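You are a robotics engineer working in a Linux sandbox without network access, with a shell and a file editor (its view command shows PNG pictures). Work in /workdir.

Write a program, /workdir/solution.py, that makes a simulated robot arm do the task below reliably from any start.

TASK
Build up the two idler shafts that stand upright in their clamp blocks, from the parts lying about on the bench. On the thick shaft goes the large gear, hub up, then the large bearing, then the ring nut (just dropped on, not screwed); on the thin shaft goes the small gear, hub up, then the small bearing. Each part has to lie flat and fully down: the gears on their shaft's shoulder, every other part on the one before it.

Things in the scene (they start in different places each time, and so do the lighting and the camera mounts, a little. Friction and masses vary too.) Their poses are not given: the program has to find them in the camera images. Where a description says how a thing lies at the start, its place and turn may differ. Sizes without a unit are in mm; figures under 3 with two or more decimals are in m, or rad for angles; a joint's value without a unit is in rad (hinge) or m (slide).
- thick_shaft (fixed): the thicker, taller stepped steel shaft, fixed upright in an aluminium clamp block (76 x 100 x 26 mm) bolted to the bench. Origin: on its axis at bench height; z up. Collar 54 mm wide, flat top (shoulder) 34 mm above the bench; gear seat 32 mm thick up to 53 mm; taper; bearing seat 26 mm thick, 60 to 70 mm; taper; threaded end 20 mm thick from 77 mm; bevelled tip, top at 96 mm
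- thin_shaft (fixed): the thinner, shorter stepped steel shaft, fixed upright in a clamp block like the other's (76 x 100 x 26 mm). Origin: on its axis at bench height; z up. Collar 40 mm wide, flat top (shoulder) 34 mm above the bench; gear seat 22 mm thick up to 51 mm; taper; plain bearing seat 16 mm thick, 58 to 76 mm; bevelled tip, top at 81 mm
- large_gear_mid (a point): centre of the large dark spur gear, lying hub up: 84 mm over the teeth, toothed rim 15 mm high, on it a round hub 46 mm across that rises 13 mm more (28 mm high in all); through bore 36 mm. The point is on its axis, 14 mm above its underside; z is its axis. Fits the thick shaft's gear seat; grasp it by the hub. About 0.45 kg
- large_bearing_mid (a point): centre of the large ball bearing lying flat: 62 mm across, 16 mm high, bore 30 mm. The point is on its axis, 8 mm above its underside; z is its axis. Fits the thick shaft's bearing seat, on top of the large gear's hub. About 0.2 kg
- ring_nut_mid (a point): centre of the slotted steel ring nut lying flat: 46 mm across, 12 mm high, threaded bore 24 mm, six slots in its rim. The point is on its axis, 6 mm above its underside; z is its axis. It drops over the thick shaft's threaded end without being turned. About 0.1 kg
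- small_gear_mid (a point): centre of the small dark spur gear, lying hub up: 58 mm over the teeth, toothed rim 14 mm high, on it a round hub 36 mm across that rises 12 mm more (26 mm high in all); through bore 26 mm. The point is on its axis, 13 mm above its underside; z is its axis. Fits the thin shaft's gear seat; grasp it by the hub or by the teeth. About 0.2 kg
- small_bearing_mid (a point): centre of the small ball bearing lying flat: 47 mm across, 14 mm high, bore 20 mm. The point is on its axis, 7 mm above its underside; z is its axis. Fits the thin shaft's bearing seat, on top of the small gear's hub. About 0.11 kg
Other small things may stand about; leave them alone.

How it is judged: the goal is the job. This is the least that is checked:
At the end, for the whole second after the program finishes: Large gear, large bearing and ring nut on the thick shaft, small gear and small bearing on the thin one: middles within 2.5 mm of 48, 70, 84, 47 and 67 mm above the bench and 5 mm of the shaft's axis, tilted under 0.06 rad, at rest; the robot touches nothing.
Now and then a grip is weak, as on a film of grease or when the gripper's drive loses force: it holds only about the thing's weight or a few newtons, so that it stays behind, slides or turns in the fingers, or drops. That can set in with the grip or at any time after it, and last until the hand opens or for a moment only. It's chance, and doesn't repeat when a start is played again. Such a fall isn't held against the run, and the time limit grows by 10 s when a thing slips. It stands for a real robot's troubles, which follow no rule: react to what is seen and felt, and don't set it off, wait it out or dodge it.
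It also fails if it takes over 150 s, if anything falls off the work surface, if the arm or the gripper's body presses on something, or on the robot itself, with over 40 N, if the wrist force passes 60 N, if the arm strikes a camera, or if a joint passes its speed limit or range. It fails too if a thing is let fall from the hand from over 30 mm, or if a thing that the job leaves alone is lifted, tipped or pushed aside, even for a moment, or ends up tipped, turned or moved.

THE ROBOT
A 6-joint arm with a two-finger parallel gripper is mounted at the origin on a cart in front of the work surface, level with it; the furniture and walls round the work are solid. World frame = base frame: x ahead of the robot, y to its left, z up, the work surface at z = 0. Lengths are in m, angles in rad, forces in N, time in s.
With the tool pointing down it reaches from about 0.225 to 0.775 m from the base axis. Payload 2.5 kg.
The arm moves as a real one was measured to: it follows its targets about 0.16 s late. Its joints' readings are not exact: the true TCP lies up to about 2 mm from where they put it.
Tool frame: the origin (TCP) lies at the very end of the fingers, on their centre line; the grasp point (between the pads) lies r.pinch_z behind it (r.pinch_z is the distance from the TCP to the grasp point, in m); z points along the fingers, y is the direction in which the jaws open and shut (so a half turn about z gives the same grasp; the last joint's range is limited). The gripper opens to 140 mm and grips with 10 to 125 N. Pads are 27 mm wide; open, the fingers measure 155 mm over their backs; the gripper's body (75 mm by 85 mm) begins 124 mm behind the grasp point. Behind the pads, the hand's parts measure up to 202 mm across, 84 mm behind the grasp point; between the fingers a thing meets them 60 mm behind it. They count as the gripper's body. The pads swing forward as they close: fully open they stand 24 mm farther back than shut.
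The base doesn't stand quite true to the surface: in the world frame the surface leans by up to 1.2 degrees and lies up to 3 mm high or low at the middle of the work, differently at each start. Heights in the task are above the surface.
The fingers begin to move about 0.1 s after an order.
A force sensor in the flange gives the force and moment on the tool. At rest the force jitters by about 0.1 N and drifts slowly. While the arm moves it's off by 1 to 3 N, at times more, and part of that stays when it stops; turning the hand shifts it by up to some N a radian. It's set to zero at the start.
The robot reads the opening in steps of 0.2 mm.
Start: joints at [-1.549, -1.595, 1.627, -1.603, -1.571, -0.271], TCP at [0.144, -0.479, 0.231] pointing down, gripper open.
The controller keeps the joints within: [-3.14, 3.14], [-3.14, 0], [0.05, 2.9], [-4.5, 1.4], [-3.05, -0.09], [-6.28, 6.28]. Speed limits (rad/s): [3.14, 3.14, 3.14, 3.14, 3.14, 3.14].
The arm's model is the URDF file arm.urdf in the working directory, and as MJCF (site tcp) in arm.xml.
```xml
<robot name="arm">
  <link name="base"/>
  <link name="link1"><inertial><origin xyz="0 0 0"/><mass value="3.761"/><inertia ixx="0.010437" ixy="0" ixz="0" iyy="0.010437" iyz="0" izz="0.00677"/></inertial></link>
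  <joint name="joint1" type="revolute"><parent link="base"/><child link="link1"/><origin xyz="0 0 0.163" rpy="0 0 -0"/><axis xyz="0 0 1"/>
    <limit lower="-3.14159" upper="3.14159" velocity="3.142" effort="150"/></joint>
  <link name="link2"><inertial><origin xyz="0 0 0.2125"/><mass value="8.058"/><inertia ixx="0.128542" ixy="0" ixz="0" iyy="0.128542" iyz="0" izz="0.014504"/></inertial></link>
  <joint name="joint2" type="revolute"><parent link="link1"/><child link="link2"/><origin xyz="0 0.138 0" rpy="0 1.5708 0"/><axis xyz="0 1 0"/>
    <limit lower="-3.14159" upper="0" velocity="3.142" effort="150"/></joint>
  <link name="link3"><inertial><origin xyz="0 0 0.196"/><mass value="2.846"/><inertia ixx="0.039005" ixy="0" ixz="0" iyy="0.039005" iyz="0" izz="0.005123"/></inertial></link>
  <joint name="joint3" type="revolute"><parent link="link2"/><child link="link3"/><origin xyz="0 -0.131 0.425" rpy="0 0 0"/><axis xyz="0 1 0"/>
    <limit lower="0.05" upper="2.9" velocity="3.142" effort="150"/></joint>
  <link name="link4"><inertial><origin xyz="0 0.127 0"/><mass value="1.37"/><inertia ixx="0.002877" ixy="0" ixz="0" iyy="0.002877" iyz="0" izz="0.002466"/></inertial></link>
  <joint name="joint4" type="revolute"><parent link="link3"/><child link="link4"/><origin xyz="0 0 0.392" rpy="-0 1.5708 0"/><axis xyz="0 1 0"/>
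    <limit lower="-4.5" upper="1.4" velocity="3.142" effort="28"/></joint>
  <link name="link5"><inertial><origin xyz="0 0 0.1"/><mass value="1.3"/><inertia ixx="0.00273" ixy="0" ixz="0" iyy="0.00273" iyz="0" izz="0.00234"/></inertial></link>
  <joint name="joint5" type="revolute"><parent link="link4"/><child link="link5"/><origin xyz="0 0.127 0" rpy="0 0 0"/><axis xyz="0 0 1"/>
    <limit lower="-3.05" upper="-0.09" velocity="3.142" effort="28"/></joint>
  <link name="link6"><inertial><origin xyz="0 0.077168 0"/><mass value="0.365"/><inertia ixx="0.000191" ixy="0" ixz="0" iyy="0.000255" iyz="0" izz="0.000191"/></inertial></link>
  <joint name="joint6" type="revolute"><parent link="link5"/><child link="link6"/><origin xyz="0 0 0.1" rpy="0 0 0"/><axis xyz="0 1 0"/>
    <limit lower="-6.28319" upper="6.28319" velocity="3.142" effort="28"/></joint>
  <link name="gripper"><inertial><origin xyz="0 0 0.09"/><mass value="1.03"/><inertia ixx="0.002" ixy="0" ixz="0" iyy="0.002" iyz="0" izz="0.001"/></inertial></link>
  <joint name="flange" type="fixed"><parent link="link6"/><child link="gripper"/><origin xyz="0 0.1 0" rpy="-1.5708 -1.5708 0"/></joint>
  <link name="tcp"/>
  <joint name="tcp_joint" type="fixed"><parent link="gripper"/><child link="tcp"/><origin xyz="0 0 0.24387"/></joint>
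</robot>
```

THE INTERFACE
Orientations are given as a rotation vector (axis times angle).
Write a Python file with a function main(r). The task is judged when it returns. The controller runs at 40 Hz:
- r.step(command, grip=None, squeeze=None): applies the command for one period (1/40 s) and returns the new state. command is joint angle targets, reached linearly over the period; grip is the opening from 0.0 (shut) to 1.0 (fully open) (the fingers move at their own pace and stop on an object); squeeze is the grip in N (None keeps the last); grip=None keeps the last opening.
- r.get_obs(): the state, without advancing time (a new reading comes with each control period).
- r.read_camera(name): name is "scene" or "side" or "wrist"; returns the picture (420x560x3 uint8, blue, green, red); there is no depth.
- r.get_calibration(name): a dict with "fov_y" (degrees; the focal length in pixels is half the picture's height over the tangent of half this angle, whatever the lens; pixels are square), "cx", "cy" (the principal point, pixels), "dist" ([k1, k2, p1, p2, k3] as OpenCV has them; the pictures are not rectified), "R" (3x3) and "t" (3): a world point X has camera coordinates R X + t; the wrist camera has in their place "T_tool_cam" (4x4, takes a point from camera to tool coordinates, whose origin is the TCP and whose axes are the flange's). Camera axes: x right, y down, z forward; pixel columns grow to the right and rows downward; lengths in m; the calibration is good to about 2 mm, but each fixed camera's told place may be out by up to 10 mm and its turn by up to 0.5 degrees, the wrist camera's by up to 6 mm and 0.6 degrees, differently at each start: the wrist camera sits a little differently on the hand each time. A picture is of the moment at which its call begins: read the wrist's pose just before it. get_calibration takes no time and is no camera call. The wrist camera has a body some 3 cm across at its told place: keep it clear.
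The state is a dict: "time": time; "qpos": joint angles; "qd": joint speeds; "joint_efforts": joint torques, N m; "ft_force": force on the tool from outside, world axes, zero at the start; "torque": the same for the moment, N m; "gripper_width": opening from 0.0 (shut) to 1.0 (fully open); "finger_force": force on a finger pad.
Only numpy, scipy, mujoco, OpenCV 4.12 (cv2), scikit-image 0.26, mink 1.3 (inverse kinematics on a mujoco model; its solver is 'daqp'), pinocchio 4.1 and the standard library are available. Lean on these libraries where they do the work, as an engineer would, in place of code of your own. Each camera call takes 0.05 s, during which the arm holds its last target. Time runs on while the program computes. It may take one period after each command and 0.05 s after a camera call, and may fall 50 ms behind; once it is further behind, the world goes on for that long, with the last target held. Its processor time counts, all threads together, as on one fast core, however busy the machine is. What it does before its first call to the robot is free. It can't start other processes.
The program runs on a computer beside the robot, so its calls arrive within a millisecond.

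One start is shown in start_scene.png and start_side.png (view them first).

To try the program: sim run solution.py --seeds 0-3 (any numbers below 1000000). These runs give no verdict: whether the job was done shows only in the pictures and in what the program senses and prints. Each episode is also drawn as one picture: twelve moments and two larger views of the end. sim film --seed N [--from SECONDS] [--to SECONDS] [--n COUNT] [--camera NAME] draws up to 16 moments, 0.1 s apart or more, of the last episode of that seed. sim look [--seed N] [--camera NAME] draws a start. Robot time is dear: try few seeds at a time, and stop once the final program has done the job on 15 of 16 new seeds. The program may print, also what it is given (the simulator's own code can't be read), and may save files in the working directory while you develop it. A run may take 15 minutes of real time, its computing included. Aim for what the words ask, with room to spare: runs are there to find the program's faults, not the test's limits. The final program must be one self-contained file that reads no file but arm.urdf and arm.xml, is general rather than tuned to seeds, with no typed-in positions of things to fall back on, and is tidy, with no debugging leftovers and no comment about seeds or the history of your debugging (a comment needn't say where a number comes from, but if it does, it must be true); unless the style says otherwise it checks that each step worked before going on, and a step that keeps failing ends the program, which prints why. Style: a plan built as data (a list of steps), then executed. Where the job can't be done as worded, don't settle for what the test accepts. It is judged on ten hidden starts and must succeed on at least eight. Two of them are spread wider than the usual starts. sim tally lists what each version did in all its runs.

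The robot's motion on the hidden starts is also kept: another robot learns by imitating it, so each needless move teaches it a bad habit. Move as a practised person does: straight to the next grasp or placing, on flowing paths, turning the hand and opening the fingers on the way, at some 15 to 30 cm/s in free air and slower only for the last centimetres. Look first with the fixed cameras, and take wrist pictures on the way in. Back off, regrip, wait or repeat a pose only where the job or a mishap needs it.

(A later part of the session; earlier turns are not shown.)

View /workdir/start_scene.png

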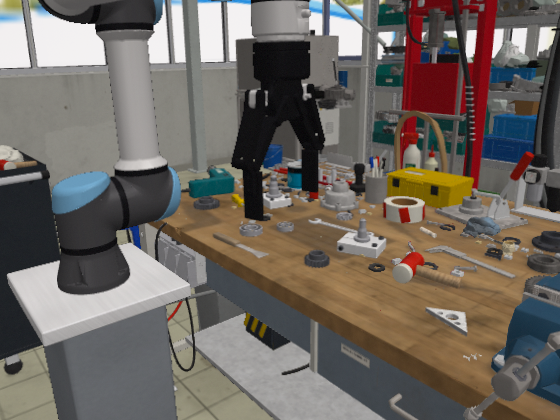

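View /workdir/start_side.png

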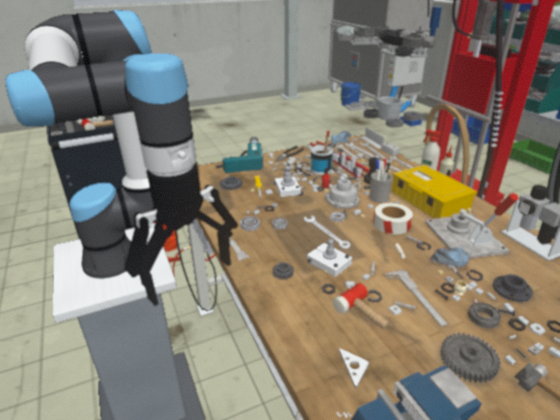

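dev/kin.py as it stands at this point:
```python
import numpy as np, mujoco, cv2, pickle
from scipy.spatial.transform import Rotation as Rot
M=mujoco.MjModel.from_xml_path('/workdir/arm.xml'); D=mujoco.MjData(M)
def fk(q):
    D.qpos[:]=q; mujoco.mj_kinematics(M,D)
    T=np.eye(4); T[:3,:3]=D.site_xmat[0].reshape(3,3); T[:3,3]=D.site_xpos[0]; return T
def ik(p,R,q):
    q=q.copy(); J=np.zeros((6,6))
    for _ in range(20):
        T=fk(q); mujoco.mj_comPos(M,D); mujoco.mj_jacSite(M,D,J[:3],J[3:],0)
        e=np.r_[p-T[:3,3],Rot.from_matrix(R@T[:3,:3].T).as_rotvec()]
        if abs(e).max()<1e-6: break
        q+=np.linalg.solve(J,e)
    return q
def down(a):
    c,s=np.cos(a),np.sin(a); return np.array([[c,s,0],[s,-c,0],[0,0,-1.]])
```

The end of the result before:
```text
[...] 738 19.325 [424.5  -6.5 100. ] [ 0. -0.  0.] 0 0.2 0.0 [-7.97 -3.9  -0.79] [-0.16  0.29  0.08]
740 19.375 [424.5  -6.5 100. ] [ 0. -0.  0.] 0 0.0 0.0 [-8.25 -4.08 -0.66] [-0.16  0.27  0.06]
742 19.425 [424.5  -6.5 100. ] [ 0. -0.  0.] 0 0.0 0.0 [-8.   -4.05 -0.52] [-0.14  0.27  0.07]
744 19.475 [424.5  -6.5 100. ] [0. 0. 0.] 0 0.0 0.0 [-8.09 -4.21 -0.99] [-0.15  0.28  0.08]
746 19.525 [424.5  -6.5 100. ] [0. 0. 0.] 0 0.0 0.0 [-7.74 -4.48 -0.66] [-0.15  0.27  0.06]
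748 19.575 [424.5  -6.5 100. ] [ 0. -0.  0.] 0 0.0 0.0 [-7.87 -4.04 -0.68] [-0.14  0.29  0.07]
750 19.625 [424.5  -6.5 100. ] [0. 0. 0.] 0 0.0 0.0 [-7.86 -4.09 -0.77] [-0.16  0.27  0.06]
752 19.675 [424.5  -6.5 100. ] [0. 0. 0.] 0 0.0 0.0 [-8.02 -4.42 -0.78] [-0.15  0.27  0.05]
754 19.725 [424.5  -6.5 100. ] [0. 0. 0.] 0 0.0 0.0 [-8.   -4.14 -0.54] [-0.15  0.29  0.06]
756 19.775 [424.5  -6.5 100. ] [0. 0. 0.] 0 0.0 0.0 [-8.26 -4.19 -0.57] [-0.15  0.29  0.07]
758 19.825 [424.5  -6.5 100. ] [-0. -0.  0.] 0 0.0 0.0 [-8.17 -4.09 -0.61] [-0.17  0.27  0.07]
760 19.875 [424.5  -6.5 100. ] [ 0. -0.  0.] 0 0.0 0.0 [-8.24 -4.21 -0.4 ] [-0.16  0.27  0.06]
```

```bash
cd /workdir; python3 - <<'E'
import sys; sys.path.insert(0,'dev')
from kin import *
np.set_printoptions(precision=1,suppress=True,linewidth=220)
def proj(cal,R,t,X):
    c=X@R.T+t; f=210/np.tan(np.radians(cal['fov_y'])/2); x=c[...,:2]/c[...,2:]
    x=x*(1+cal['dist'][0]*(x**2).sum(-1,keepdims=True)); return x*f+[cal['cx'],cal['cy']]
d=pickle.load(open('dev/s2.pkl','rb')); cal=d['cal']['wrist']; out=[]
for i,c,h in [(2,(.4755,-.2255,.016),.06),(5,(.6165,-.047,.012),.04),(8,(.567,.295,.014),.04),(9,(.525,.0745,.015),.06),(10,(.4245,-.0065,.014),.04),(4,(.5625,-.14,.026),.08),(7,(.668,.283,.026),.08),(1,(.5625,-.14,.026),.08)]:
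    o,im=d['w'][i]; T=np.linalg.inv(fk(o['qpos'])@cal['T_tool_cam']); a=np.linspace(h,-h,480)
    G=np.stack(list(np.meshgrid(a,a,indexing='ij'))+[np.zeros((480,480))],-1)+c
    out.append(cv2.remap(im,proj(cal,T[:3,:3],T[:3,3],G).astype(np.float32),None,cv2.INTER_CUBIC))
im=d['w'][0][1]
out+= [cv2.resize(im[220:300,x:x+80],None,fx=6,fy=6,interpolation=cv2.INTER_CUBIC) for x in (110,370)]
im=d['w'][14][1]; out+=[cv2.resize(im[180:300,220:340],None,fx=4,fy=4,interpolation=cv2.INTER_CUBIC)]
im=d['w'][17-1][1]; out+=[cv2.resize(im[180:300,220:340],None,fx=4,fy=4,interpolation=cv2.INTER_CUBIC)]
cv2.imwrite('dev/m.png',np.vstack([np.hstack(out[k:k+4]) for k in (0,4,8)]))
E
for s in $(seq 20 59); do f=$(sim look --seed $s --camera wrist | awk '{print $2}'); mv $f dev/lw_$s.png; done; python3 -c "
import cv2,numpy as np
im=[cv2.imread('dev/lw_%d.png'%s)[200:310,120:440] for s in range(20,60)]
cv2.imwrite('dev/m2.png',np.vstack([np.hstack(im[k:k+5]) for k in range(0,40,5)]))"
```

View /workdir/dev/m.png

View /workdir/dev/m2.png

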